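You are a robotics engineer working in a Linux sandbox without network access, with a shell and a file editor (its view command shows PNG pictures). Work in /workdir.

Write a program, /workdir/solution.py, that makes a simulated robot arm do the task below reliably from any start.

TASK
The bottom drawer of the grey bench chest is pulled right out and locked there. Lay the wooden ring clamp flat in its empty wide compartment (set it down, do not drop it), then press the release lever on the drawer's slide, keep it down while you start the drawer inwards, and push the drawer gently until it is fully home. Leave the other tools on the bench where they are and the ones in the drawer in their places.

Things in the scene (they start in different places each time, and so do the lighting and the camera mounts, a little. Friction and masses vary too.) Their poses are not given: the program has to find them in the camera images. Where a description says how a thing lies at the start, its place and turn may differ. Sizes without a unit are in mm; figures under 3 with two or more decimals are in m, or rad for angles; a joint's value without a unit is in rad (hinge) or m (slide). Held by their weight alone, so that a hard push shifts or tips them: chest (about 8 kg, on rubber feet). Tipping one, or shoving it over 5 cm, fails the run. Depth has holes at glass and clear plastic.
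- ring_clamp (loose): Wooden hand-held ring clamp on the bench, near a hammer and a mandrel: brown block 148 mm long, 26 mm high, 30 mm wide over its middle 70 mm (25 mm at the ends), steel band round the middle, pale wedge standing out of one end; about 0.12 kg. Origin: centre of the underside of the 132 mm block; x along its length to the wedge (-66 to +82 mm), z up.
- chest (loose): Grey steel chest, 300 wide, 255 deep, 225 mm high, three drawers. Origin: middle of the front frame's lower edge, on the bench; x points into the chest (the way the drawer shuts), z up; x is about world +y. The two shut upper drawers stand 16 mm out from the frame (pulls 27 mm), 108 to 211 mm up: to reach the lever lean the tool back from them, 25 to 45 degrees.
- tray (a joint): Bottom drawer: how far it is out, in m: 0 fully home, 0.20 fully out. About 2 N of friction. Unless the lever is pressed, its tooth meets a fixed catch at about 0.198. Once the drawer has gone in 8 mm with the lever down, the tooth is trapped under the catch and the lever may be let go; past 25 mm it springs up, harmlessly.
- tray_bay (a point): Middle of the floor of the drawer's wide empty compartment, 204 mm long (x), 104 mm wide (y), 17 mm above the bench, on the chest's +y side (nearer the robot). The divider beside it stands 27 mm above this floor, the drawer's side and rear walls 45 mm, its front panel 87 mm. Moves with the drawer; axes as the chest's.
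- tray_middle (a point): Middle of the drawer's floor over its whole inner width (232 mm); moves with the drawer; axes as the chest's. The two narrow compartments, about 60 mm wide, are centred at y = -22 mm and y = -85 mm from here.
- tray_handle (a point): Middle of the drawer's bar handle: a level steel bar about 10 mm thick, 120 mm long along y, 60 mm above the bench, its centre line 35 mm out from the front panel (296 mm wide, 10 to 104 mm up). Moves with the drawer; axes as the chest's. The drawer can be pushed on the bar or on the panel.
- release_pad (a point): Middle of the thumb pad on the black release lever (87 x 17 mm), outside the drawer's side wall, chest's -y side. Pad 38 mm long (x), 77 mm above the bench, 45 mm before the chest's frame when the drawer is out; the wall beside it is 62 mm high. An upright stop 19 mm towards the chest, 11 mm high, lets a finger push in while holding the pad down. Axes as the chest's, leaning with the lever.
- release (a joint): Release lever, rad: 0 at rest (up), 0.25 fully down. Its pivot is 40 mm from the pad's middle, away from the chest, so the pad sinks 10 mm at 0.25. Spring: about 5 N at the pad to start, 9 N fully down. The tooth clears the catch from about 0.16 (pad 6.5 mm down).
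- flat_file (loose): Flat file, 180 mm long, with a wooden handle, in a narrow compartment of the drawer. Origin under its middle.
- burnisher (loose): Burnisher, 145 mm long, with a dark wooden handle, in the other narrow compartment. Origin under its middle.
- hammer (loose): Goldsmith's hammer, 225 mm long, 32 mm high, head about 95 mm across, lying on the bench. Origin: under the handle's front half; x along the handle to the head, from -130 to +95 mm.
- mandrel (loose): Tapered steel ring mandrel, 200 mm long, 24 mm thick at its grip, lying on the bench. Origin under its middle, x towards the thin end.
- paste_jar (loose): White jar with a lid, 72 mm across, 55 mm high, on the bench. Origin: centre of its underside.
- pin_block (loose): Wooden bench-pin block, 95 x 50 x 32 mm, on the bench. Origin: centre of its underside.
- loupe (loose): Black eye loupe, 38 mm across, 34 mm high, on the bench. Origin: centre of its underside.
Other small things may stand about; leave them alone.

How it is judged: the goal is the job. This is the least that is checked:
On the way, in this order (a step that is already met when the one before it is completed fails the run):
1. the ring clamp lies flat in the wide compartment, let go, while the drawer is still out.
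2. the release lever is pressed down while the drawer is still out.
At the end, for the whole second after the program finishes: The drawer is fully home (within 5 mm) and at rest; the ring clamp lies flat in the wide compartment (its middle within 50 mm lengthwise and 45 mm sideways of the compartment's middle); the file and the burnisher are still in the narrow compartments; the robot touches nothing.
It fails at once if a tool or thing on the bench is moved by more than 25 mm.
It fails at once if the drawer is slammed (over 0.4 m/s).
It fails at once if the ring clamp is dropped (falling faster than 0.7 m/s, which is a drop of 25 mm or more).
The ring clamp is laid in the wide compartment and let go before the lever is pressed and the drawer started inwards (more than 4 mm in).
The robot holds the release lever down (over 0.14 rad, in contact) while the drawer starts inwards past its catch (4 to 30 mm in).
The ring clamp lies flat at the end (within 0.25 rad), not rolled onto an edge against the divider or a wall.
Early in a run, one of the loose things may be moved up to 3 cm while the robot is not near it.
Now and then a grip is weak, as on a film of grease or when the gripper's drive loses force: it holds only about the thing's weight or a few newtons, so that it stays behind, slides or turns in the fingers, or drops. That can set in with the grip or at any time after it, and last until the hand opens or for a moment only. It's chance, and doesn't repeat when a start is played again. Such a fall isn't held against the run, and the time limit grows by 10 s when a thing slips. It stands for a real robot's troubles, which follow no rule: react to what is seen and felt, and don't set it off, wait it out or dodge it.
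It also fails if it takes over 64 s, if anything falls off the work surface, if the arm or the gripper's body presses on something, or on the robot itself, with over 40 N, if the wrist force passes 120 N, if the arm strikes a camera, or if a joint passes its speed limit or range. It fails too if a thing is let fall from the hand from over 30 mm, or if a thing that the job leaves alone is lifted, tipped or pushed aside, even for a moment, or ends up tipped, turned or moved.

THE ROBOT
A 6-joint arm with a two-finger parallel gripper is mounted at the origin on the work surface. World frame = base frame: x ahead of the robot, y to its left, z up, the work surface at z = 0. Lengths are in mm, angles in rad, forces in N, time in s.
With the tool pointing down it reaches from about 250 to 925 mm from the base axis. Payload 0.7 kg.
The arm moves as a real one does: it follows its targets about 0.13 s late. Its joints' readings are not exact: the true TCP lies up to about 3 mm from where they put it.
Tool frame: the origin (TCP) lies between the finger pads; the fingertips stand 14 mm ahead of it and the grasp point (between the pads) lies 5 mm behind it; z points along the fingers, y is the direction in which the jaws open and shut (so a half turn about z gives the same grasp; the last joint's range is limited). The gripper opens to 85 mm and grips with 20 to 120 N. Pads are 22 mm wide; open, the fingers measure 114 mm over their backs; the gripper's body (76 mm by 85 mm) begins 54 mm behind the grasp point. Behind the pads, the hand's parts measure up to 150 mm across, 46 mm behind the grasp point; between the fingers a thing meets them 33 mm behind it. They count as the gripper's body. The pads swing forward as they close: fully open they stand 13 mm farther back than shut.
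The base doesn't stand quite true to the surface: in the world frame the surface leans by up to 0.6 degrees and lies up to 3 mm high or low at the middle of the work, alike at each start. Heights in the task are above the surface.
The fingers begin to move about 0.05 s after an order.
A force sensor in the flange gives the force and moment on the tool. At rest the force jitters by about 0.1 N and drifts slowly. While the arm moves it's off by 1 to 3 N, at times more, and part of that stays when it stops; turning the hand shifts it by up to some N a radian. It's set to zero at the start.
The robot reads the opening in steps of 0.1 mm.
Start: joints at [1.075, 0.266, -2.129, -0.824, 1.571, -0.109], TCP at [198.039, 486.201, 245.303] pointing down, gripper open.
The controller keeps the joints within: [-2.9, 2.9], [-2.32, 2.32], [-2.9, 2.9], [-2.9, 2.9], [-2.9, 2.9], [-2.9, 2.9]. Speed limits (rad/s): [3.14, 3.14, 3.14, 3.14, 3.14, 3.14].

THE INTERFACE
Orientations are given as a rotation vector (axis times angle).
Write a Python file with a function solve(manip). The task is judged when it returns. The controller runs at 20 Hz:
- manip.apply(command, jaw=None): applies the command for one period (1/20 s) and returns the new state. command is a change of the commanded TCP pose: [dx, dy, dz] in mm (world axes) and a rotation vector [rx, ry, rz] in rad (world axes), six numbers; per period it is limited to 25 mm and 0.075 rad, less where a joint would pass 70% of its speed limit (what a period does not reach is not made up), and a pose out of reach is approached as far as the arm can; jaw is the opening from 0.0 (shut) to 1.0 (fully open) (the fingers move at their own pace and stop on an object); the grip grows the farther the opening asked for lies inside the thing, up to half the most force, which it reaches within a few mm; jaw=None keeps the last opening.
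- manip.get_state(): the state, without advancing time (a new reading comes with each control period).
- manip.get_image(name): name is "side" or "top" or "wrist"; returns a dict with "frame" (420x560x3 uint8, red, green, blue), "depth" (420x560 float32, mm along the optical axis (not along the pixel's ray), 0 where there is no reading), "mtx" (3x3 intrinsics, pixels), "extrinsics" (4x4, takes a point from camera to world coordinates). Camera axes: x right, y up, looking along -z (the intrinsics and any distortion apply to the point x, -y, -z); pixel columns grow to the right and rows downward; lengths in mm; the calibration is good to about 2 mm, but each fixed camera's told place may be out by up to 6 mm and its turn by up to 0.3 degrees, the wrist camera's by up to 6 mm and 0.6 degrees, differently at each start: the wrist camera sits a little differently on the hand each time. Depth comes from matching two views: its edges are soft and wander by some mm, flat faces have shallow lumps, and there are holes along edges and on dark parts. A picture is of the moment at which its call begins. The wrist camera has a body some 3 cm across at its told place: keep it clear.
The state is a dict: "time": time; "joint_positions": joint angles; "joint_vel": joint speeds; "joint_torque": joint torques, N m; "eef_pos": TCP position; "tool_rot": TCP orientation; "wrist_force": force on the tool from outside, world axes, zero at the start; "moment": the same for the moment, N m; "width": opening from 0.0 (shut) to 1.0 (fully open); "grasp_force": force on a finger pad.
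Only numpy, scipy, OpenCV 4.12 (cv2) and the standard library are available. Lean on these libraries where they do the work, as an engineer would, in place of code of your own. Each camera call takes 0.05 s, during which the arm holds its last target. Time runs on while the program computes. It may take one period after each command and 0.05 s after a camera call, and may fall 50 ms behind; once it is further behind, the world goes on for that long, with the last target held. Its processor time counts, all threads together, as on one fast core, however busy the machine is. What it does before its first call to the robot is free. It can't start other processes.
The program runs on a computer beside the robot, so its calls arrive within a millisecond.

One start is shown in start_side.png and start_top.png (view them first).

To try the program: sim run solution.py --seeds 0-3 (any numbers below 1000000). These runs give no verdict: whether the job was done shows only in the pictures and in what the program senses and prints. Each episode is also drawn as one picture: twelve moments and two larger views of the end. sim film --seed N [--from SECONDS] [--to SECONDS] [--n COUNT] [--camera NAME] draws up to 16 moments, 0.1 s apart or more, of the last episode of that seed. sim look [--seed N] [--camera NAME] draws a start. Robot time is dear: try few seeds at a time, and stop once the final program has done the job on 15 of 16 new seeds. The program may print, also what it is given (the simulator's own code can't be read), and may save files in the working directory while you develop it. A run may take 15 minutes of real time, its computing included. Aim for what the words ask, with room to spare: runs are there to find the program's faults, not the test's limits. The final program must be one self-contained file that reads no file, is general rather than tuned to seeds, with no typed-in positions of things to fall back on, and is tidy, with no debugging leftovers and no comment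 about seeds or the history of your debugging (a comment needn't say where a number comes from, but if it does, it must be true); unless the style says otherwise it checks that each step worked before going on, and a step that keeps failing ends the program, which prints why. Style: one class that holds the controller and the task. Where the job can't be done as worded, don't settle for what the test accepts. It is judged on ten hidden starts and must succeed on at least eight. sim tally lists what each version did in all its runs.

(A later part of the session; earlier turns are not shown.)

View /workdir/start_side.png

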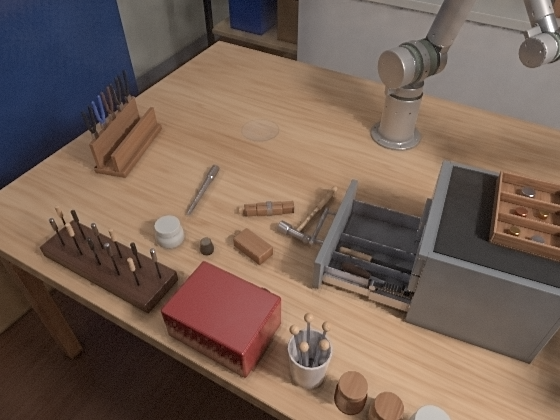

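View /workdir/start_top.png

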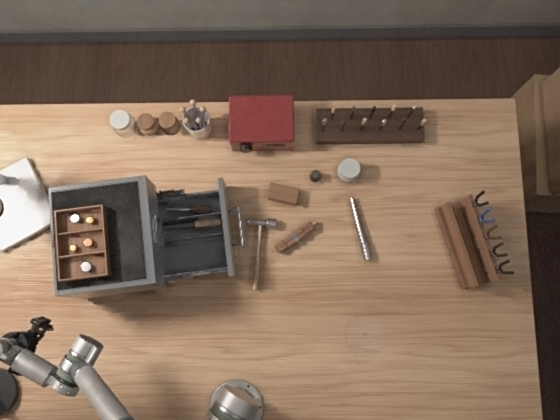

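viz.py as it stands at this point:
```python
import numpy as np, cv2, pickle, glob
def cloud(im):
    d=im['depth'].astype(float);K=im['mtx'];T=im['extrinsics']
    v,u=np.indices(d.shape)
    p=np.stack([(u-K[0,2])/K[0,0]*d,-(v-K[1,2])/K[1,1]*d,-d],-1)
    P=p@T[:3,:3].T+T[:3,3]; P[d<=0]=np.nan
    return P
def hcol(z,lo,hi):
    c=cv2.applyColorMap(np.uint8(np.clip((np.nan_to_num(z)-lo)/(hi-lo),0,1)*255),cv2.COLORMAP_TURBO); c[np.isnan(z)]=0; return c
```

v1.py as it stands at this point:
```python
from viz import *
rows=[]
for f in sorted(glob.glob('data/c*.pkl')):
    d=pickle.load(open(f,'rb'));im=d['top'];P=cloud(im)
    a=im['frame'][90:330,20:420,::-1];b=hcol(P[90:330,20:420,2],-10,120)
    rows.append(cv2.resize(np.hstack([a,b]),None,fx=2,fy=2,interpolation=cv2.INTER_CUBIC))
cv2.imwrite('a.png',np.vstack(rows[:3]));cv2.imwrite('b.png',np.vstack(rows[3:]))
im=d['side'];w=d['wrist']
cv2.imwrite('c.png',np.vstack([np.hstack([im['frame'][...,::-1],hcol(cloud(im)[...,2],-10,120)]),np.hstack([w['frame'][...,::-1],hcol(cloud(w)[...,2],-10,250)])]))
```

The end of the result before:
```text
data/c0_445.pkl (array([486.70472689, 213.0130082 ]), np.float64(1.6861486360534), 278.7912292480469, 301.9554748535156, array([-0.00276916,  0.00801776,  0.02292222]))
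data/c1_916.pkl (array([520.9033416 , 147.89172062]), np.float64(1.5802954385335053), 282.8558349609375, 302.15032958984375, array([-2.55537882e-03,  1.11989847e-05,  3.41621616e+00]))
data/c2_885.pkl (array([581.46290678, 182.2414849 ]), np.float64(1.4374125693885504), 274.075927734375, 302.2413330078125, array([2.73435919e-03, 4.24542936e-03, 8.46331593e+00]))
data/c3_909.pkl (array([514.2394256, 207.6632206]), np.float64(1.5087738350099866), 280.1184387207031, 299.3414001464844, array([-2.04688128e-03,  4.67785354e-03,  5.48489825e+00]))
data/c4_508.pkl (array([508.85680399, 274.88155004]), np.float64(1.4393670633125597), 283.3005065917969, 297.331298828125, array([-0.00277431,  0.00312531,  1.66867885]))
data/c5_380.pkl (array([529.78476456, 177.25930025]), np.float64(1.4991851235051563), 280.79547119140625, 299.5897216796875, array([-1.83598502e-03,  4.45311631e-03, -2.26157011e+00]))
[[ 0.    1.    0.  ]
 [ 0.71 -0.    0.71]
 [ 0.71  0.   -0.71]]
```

```bash
cd /workdir; time sim run sur.py --seeds 0; ls pics data
cat > v2.py <<'E'
from viz import *
import sys
views,log,o,a=pickle.load(open(sys.argv[1],'rb'))
t=[np.hstack([v['wrist']['frame'][...,::-1],hcol(cloud(v['wrist'])[...,2],-10,150)]) for v in views[1:]]
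cv2.imwrite('a.png',np.vstack(t[:3]));cv2.imwrite('b.png',np.vstack(t[3:6]));cv2.imwrite('c.png',np.vstack(t[6:9]))
t=[np.hstack([v['side']['frame'][...,::-1],v['top']['frame'][...,::-1]]) for v in views[1:] if 'top' in v]
cv2.imwrite('d.png',np.vstack([t[2],t[4],t[5]]))
E
python3 v2.py data/s_909.pkl
```

```text
seed 0: ran (21.6 s)
  peaks (forces smoothed over 0.04 s; joint_speed as a share of its limit): {'wrist_N': 1.62, 'joint_speed': 0.4}
  printed:
    1.7 [-0.4  0.3  0.2] [ 0.    -0.001  0.001] [ 0.71 -0.06 -2.12 -0.49  1.57  0.1 ] [ 2.3 -0.7 -0.6]
    5.05 [-0.   0.3  0.5] [-0.001  0.    -0.   ] [-0.02  0.14 -2.08 -0.65  1.57  1.61] [-0.9 -9.1 -0.3]
    6.55 [0.3 0.1 0.7] [-0.002 -0.    -0.   ] [-0.35  0.21 -2.14 -0.78  1.57  1.27] [-0.4 -9.   0. ]
    8.25 [-0.1 -0.3  0.4] [-0.002  0.001 -0.001] [ 0.1   0.35 -2.2  -0.98  1.57  1.72] [-0.5 -9.6  0.2]
    9.3 [1.3 0.4 1. ] [-0.001 -0.002  0.   ] [ 0.12  0.47 -2.42 -1.32  1.57  1.74] [-0.2 -9.4  0.2]
    10.85 [-0.4  1.   0.5] [-0.001  0.     0.001] [ 0.07  0.66 -1.9  -0.99  1.57  1.69] [-0.9 -9.   0.1]
    13.4 [0.5 0.2 0.3] [-0.    -0.001  0.   ] [-0.09  0.38 -2.06 -0.86  1.57 -0.04] [ 3.1 -3.9 -0.3]
    16.1 [-0.3  0.3  0.7] [ 0.001 -0.    -0.   ] [-0.28  0.56 -1.88 -0.65  2.33 -1.89] [-1.9 -0.3  3.5]
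    17.3 [ 1.  -1.4  0.7] [ 0.001 -0.001 -0.002] [-0.13  0.75 -1.95 -1.05  2.35 -1.68] [-2.1 -1.2  3.1]
    18.35 [0.1 0.3 0.4] [ 0.001  0.    -0.   ] [-0.13  0.75 -1.95 -1.05  2.35 -1.68] [-2.2 -1.5  2.7]
    20.15 [-0.8  1.4 -0.3] [0.003 0.002 0.001] [-0.55  0.47 -2.12 -0.56  2.24 -2.23] [-1.4 -0.4  3.7]
seed 0 drawn, picture: /workdir/pics/film_7_0.png
1 run
data:
c0_445.pkl
c1_916.pkl
c2_885.pkl
c3_909.pkl
c4_508.pkl
c5_380.pkl
s_909.pkl

pics:
film_7_0.png

real	1m53.352s
user	0m0.072s
sys	0m0.025s
```

View /workdir/a.png

View /workdir/b.png

View /workdir/c.png

View /workdir/d.png

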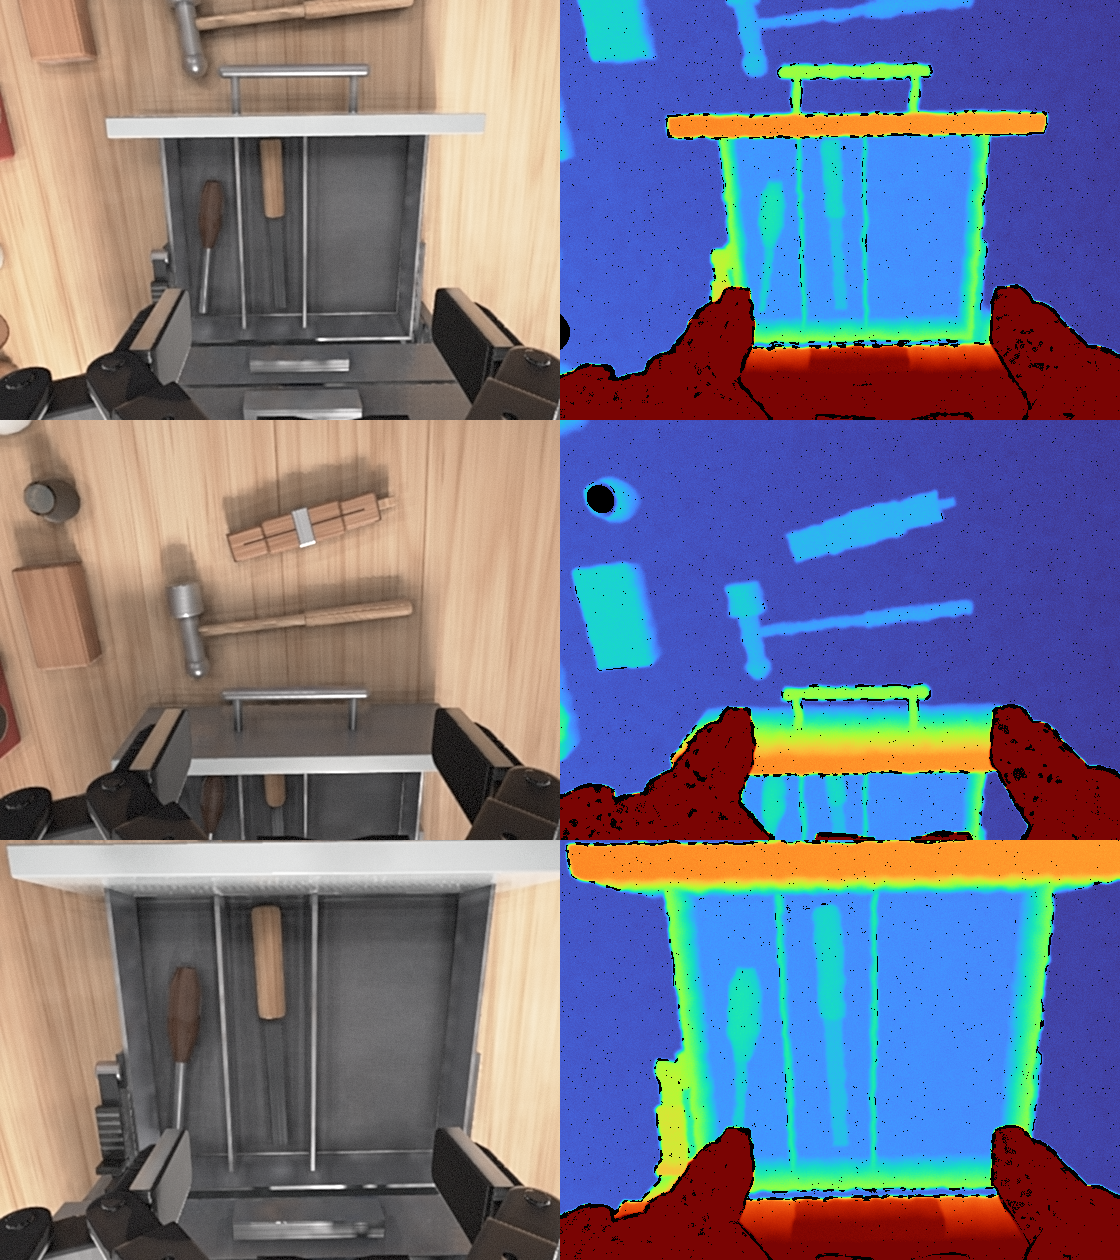

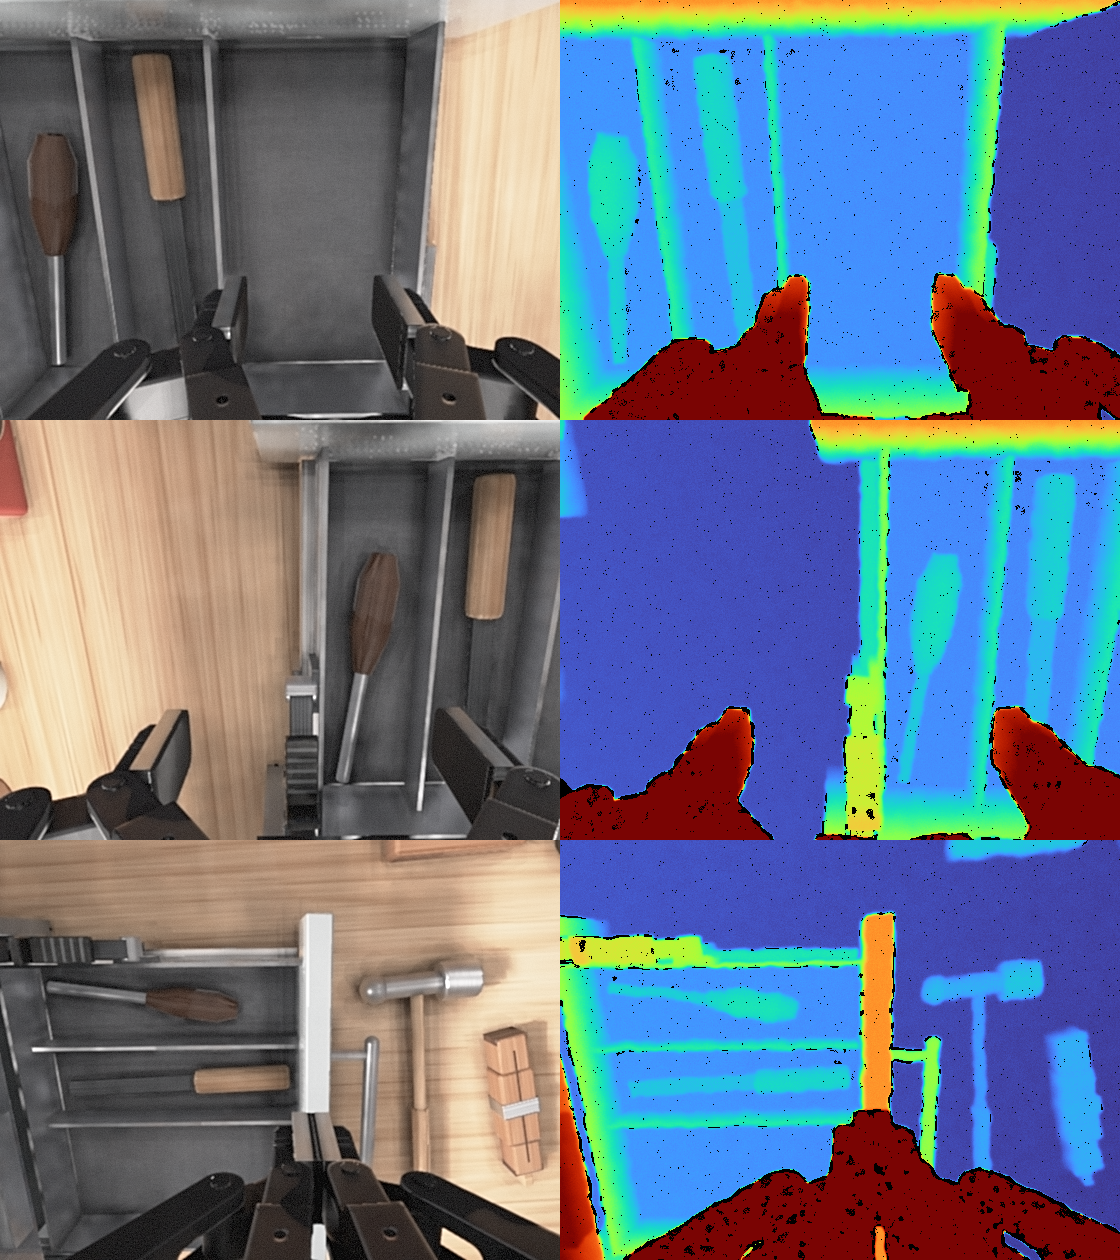

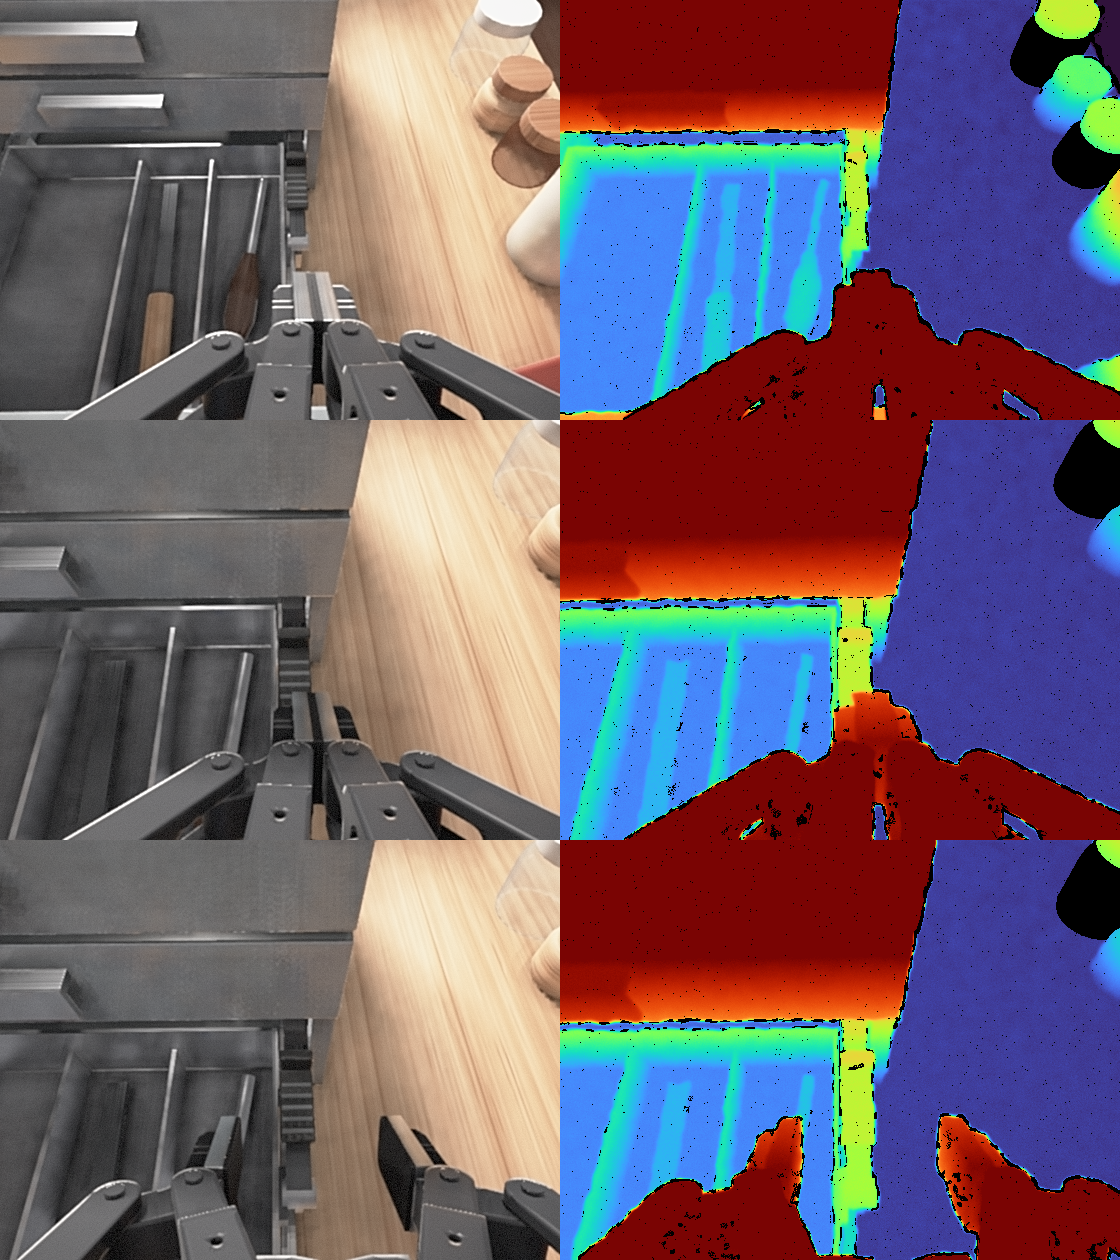

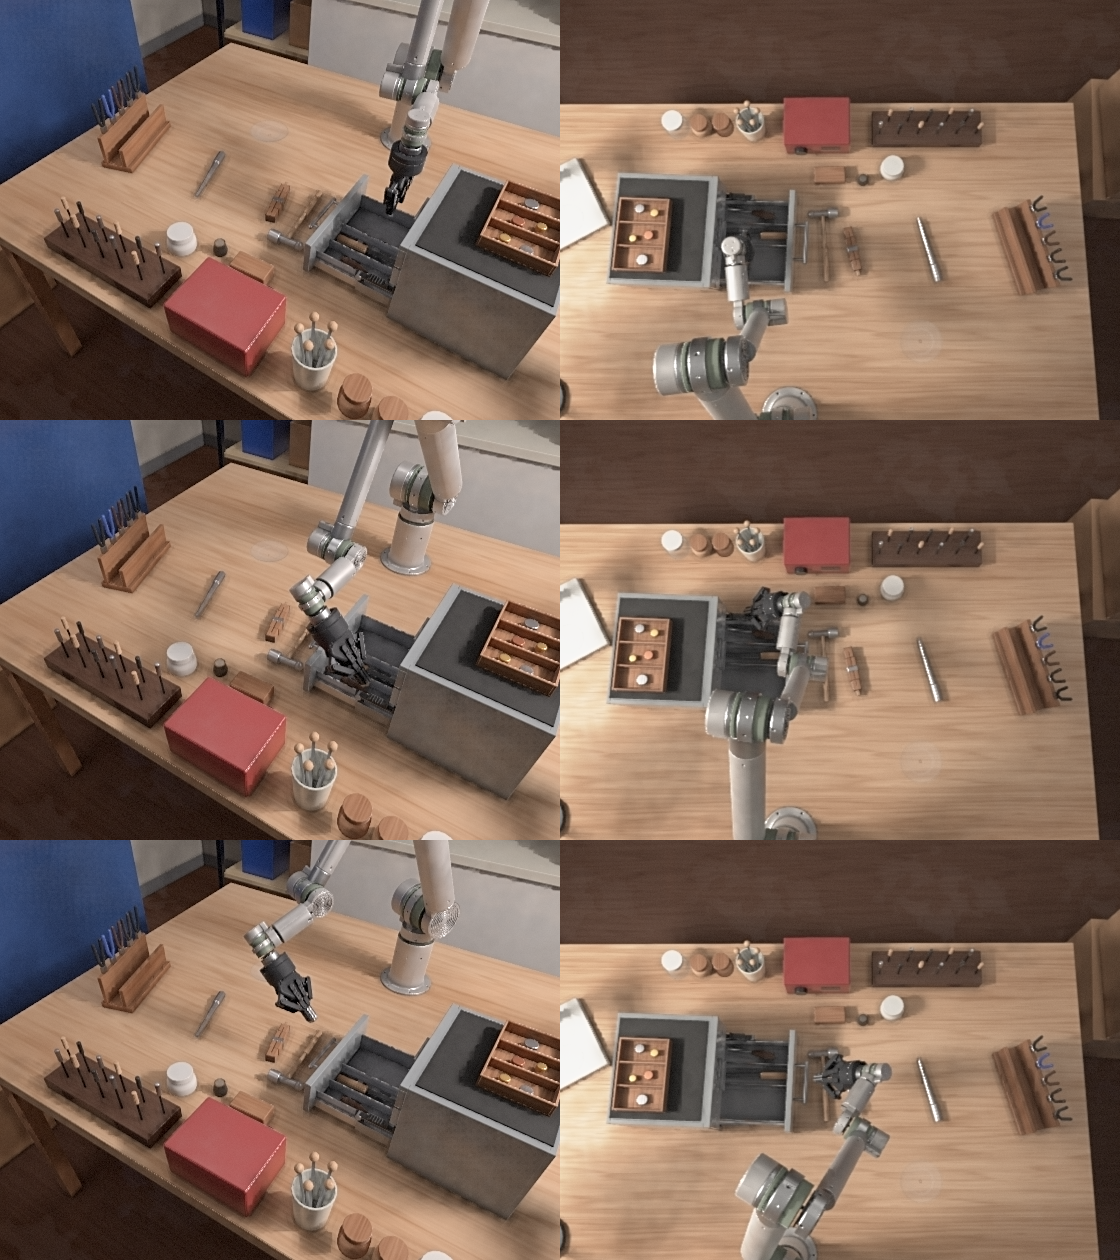

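```bash
cd /workdir; cat >> viz.py <<'E'
from scipy.spatial.transform import Rotation as Rot
def totool(P,s): return (P-s['eef_pos'])@Rot.from_rotvec(s['tool_rot']).as_matrix()
def scat(sets,xr,yr,sc=4,g=10):
    im=np.full((int((yr[1]-yr[0])*sc),int((xr[1]-xr[0])*sc),3),255,np.uint8)
    for x in range(int(np.ceil(xr[0]/g))*g,xr[1],g):
        u=int((x-xr[0])*sc);im[:,u]=215 if x else 120
        if x%(2*g)==0:cv2.putText(im,str(x),(u,10),0,.35,(0,0,0))
    for y in range(int(np.ceil(yr[0]/g))*g,yr[1],g):
        v=min(int((yr[1]-y)*sc),len(im)-1);im[v]=215 if y else 120
        if y%(2*g)==0:cv2.putText(im,str(y),(0,v),0,.35,(0,0,0))
    C=[(255,0,0),(0,160,0),(0,0,255),(200,0,200),(0,170,200),(90,90,90),(200,200,0),(0,0,0)]*2
    for q,c in zip(sets,C):
        q=q[np.isfinite(q[:,0])];u=((q[:,0]-xr[0])*sc).astype(int);v=((yr[1]-q[:,1])*sc).astype(int)
        m=(u>=0)&(v>=0)&(u<im.shape[1])&(v<im.shape[0]);im[v[m],u[m]]=c
    return im
E
cat > v3.py <<'E'
from viz import *
S=[];crop=[]
for f in sorted(glob.glob('data/c*.pkl')):
    d=pickle.load(open(f,'rb'));T=totool(cloud(d['wrist']),d['state']).reshape(-1,3);T=T[T[:,2]<40];S.append(T)
    P=cloud(d['wrist'])[60:230,150:480].reshape(-1,3);P=P[np.isfinite(P[:,0])]
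    print(f,np.linalg.lstsq(np.c_[P[:,:2]-P[:,:2].mean(0),np.ones(len(P))],P[:,2],rcond=None)[0].round(4))
    crop.append(d['wrist']['frame'][230:,:,::-1])
cv2.imwrite('a.png',np.vstack([np.hstack([scat([t[:,[1,2]]],(-80,80),(-70,20),4),scat([t[:,[0,2]]],(-40,40),(-70,20),4),scat([t[t[:,2]>-30][:,[1,0]]],(-70,70),(-45,45),4)]) for t in S[:4]]))
cv2.imwrite('b.png',np.vstack([np.hstack(crop[i:i+2]) for i in (0,2,4)]))
views,log,o,a=pickle.load(open('data/s_909.pkl','rb'))
S=[totool(cloud(views[i]['wrist']),views[i]['state']).reshape(-1,3) for i in (1,4,6)];S=[t[t[:,2]<30] for t in S]
cv2.imwrite('c.png',np.vstack([np.hstack([scat([t[:,[1,2]]],(-80,80),(-70,20),4),scat([t[:,[0,2]]],(-40,40),(-70,20),4),scat([t[t[:,2]>-30][:,[1,0]]],(-70,70),(-45,45),4)]) for t in S]))
E
python3 v3.py
```

View /workdir/a.png

View /workdir/b.png

View /workdir/c.png

```text
data/c0_445.pkl [ 0.0163 -0.0519  6.0397]
data/c1_916.pkl [-4.9000e-03  7.6000e-03  5.9847e+00]
data/c2_885.pkl [0.005  0.0072 2.9924]
data/c3_909.pkl [-0.0079  0.0105  5.2181]
data/c4_508.pkl [-2.3000e-03  6.4000e-03 -2.4124e+00]
data/c5_380.pkl [0.0016 0.0093 0.1039]
```

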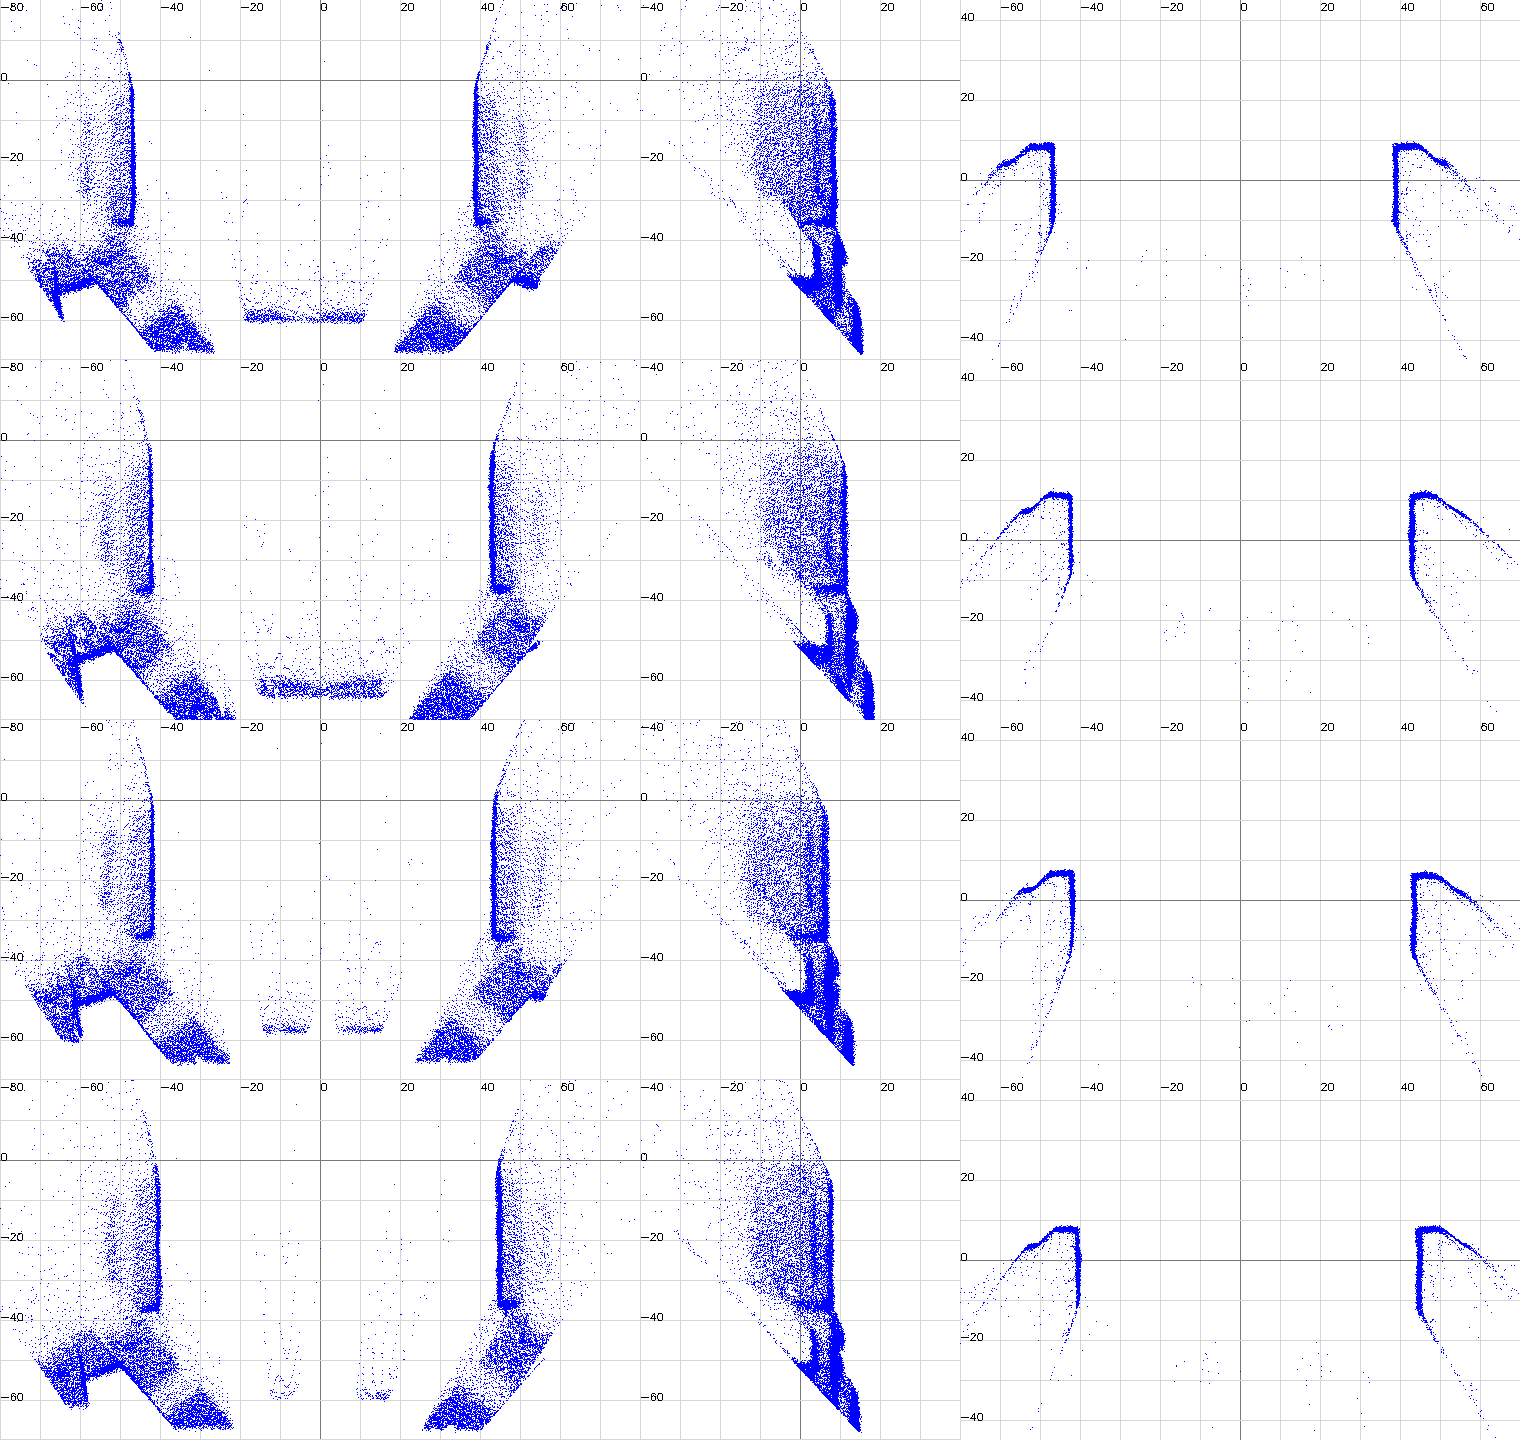

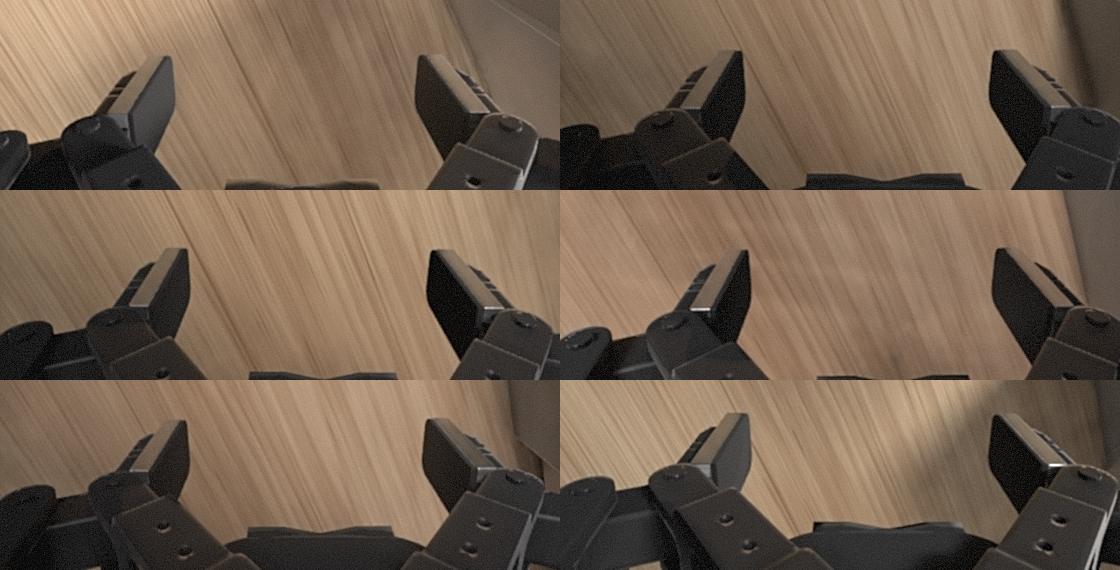

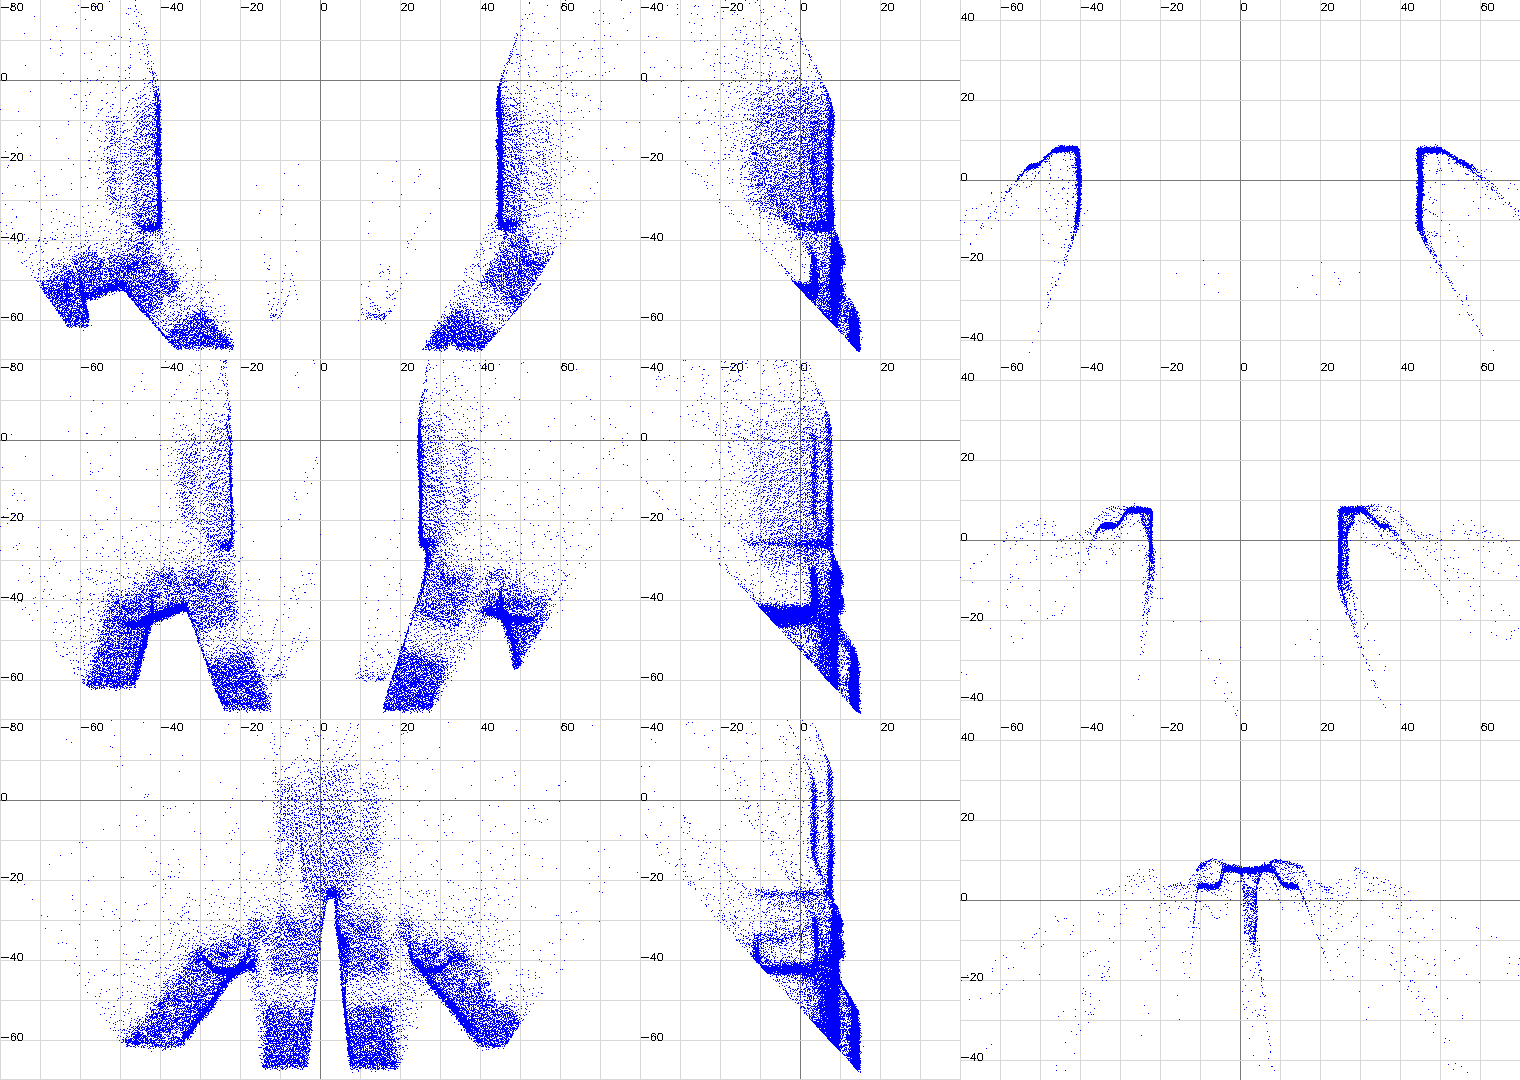

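```bash
cd /workdir; cat >> viz.py <<'E'
from scipy import ndimage as ni
def mode(v,s=0.6):
    h,e=np.histogram(v,np.arange(v.min()-2,v.max()+2,0.1));return e[np.argmax(ni.gaussian_filter1d(h.astype(float),s*10))]+.05
def calib(d):
    T=totool(cloud(d['wrist']),d['state']).reshape(-1,3);T=T[(T[:,2]<10)&(abs(T[:,0])<25)]
    m=T[(T[:,2]>-27)&(T[:,2]<-8)]
    l,r=mode(m[m[:,1]<0,1]),mode(m[m[:,1]>0,1]);y=(l+r)/2
    a=abs(m[:,1]-y)-(r-l)/2
    x=mode(m[(a>1.5)&(a<5),0])
    a=abs(T[:,1]-y)-(r-l)/2
    e=T[(a>1)&(a<4)&(T[:,0]<x-1.5)&(T[:,0]>x-7)&(T[:,2]>-46)&(T[:,2]<-27)]
    z=mode(e[:,2])
    return np.array([x-11,y,z+36.5]),r-l,len(e)
E
cat > v4.py <<'E'
from viz import *
for f in sorted(glob.glob('data/c*.pkl')):
    d=pickle.load(open(f,'rb'));c=calib(d);print(f,c)
views,log,o,a=pickle.load(open('data/s_909.pkl','rb'))
for i in (0,1,2,3,5):print(calib(views[i]))
off=calib(views[0])[0]
def cl(v): return cloud(v['wrist'])-Rot.from_rotvec(v['state']['tool_rot']).apply(off)
for i in (1,2,3,6):
    P=cl(views[i]).reshape(-1,3);P=P[np.isfinite(P[:,0])]
    Q=P[P[:,2]<12];A=np.c_[Q[:,:2]-[520,0],np.ones(len(Q))];c=np.array([0,0,np.median(Q[:,2])])
    for t in (5,3,2):
        m=abs(A@c-Q[:,2])<t;c=np.linalg.lstsq(A[m],Q[m,2],rcond=None)[0]
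    q=P[abs(P[:,2]-104-c[2])<3];q=q[(q[:,1]<o[1]-150)]
    print(i,c.round(4),cv2.minAreaRect(np.float32(q[:,:2])),q[:,:2].mean(0),np.median(q[:,2]))
    if i==1:
        (cx,cy),wh,an=cv2.minAreaRect(np.float32(q[:,:2]));an=np.radians(an)
        an=a+((an-a+np.pi/4)%(np.pi/2)-np.pi/4);R=Rot.from_euler('z',an).as_matrix();O=np.r_[cx,cy,c[2]]+R@[208,0,0];print(O,an,o,a)
S=[]
for i in (1,3,4,5,6,7,9):
    P=cl(views[i]).reshape(-1,3);T=totool(P,views[i]['state']);P=P[T[:,2]>25];S.append((P-O)@R)
cv2.imwrite('a.png',np.vstack([scat([q[(q[:,1]>30)&(q[:,1]<90)][:,[0,2]] for q in S],(-270,30),(-10,130),5),scat([q[(q[:,1]>-134)&(q[:,1]<-122)][:,[0,2]] for q in S],(-270,30),(-10,130),5)]))
cv2.imwrite('b.png',np.vstack([scat([q[(q[:,0]>-60)&(q[:,0]<-35)][:,[1,2]] for q in S],(-160,160),(-10,110),5),scat([q[(q[:,2]>70)&(q[:,2]<106)][:,[1,0]] for q in S],(-160,160),(-230,10),5)]))
E
python3 v4.py
```

View /workdir/a.png

View /workdir/b.png

```text
data/c0_445.pkl (array([-2.57727963, -3.89638745,  0.82546096]), np.float64(85.89328323271319), 310)
data/c1_916.pkl (array([ 0.15938765,  0.33915137, -0.83422703]), np.float64(85.44975457996837), 319)
data/c2_885.pkl (array([-4.72509461,  0.74054795,  2.3314817 ]), np.float64(85.3998301581601), 321)
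data/c3_909.pkl (array([-3.38175224,  2.20408416, -0.31528269]), np.float64(85.42984551122197), 341)
data/c4_508.pkl (array([0.71666436, 0.32892789, 6.59154593]), np.float64(85.86126354106003), 183)
data/c5_380.pkl (array([3.80033287, 1.5465496 , 4.44529354]), np.float64(85.67852603203985), 179)
(array([-3.35605794,  2.15574324, -0.12352627]), np.float64(85.43106182518295), 310)
(array([-3.45601681,  2.29408518, -0.13389539]), np.float64(85.5467389894142), 344)
(array([-3.38495991,  2.12230131, -0.1497035 ]), np.float64(85.49159984197216), 274)
(array([-3.46168868,  2.34907869, -0.03823505]), np.float64(85.41219554607966), 336)
(array([-3.51939691,  2.33230032, -0.04869435]), np.float64(85.46577168189921), 323)
1 [0.0128 0.0037 3.3018] ((504.260009765625, -3.6207275390625), (15.000289916992188, 292.01568603515625), 87.51477813720703) [510.52457856  -4.1948473 ] 106.53507155246444
[513.27924425 204.18363577   3.30177669] 1.5274210226466125 [513.77193443 207.98417949] 1.5190428510152778
2 [1.2300e-02 2.1000e-03 3.1599e+00] ((532.1698608398438, -16.58355712890625), (343.0442810058594, 49.926292419433594), 1.4031716585159302) [496.87938055  -6.29977601] 106.1003598453618
3 [0.0128 0.0042 2.8026] ((512.1925048828125, -3.0527305603027344), (16.780776977539062, 278.5699157714844), 87.55900573730469) [513.90329087  -3.12874593] 106.0654499856114
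6 [2.4000e-03 1.1200e-02 2.5937e+00] ((521.9649047851562, 1.4836578369140625), (234.61221313476562, 113.13299560546875), 18.98505401611328) [584.64905389  -5.87952019] 106.07629827279649
```

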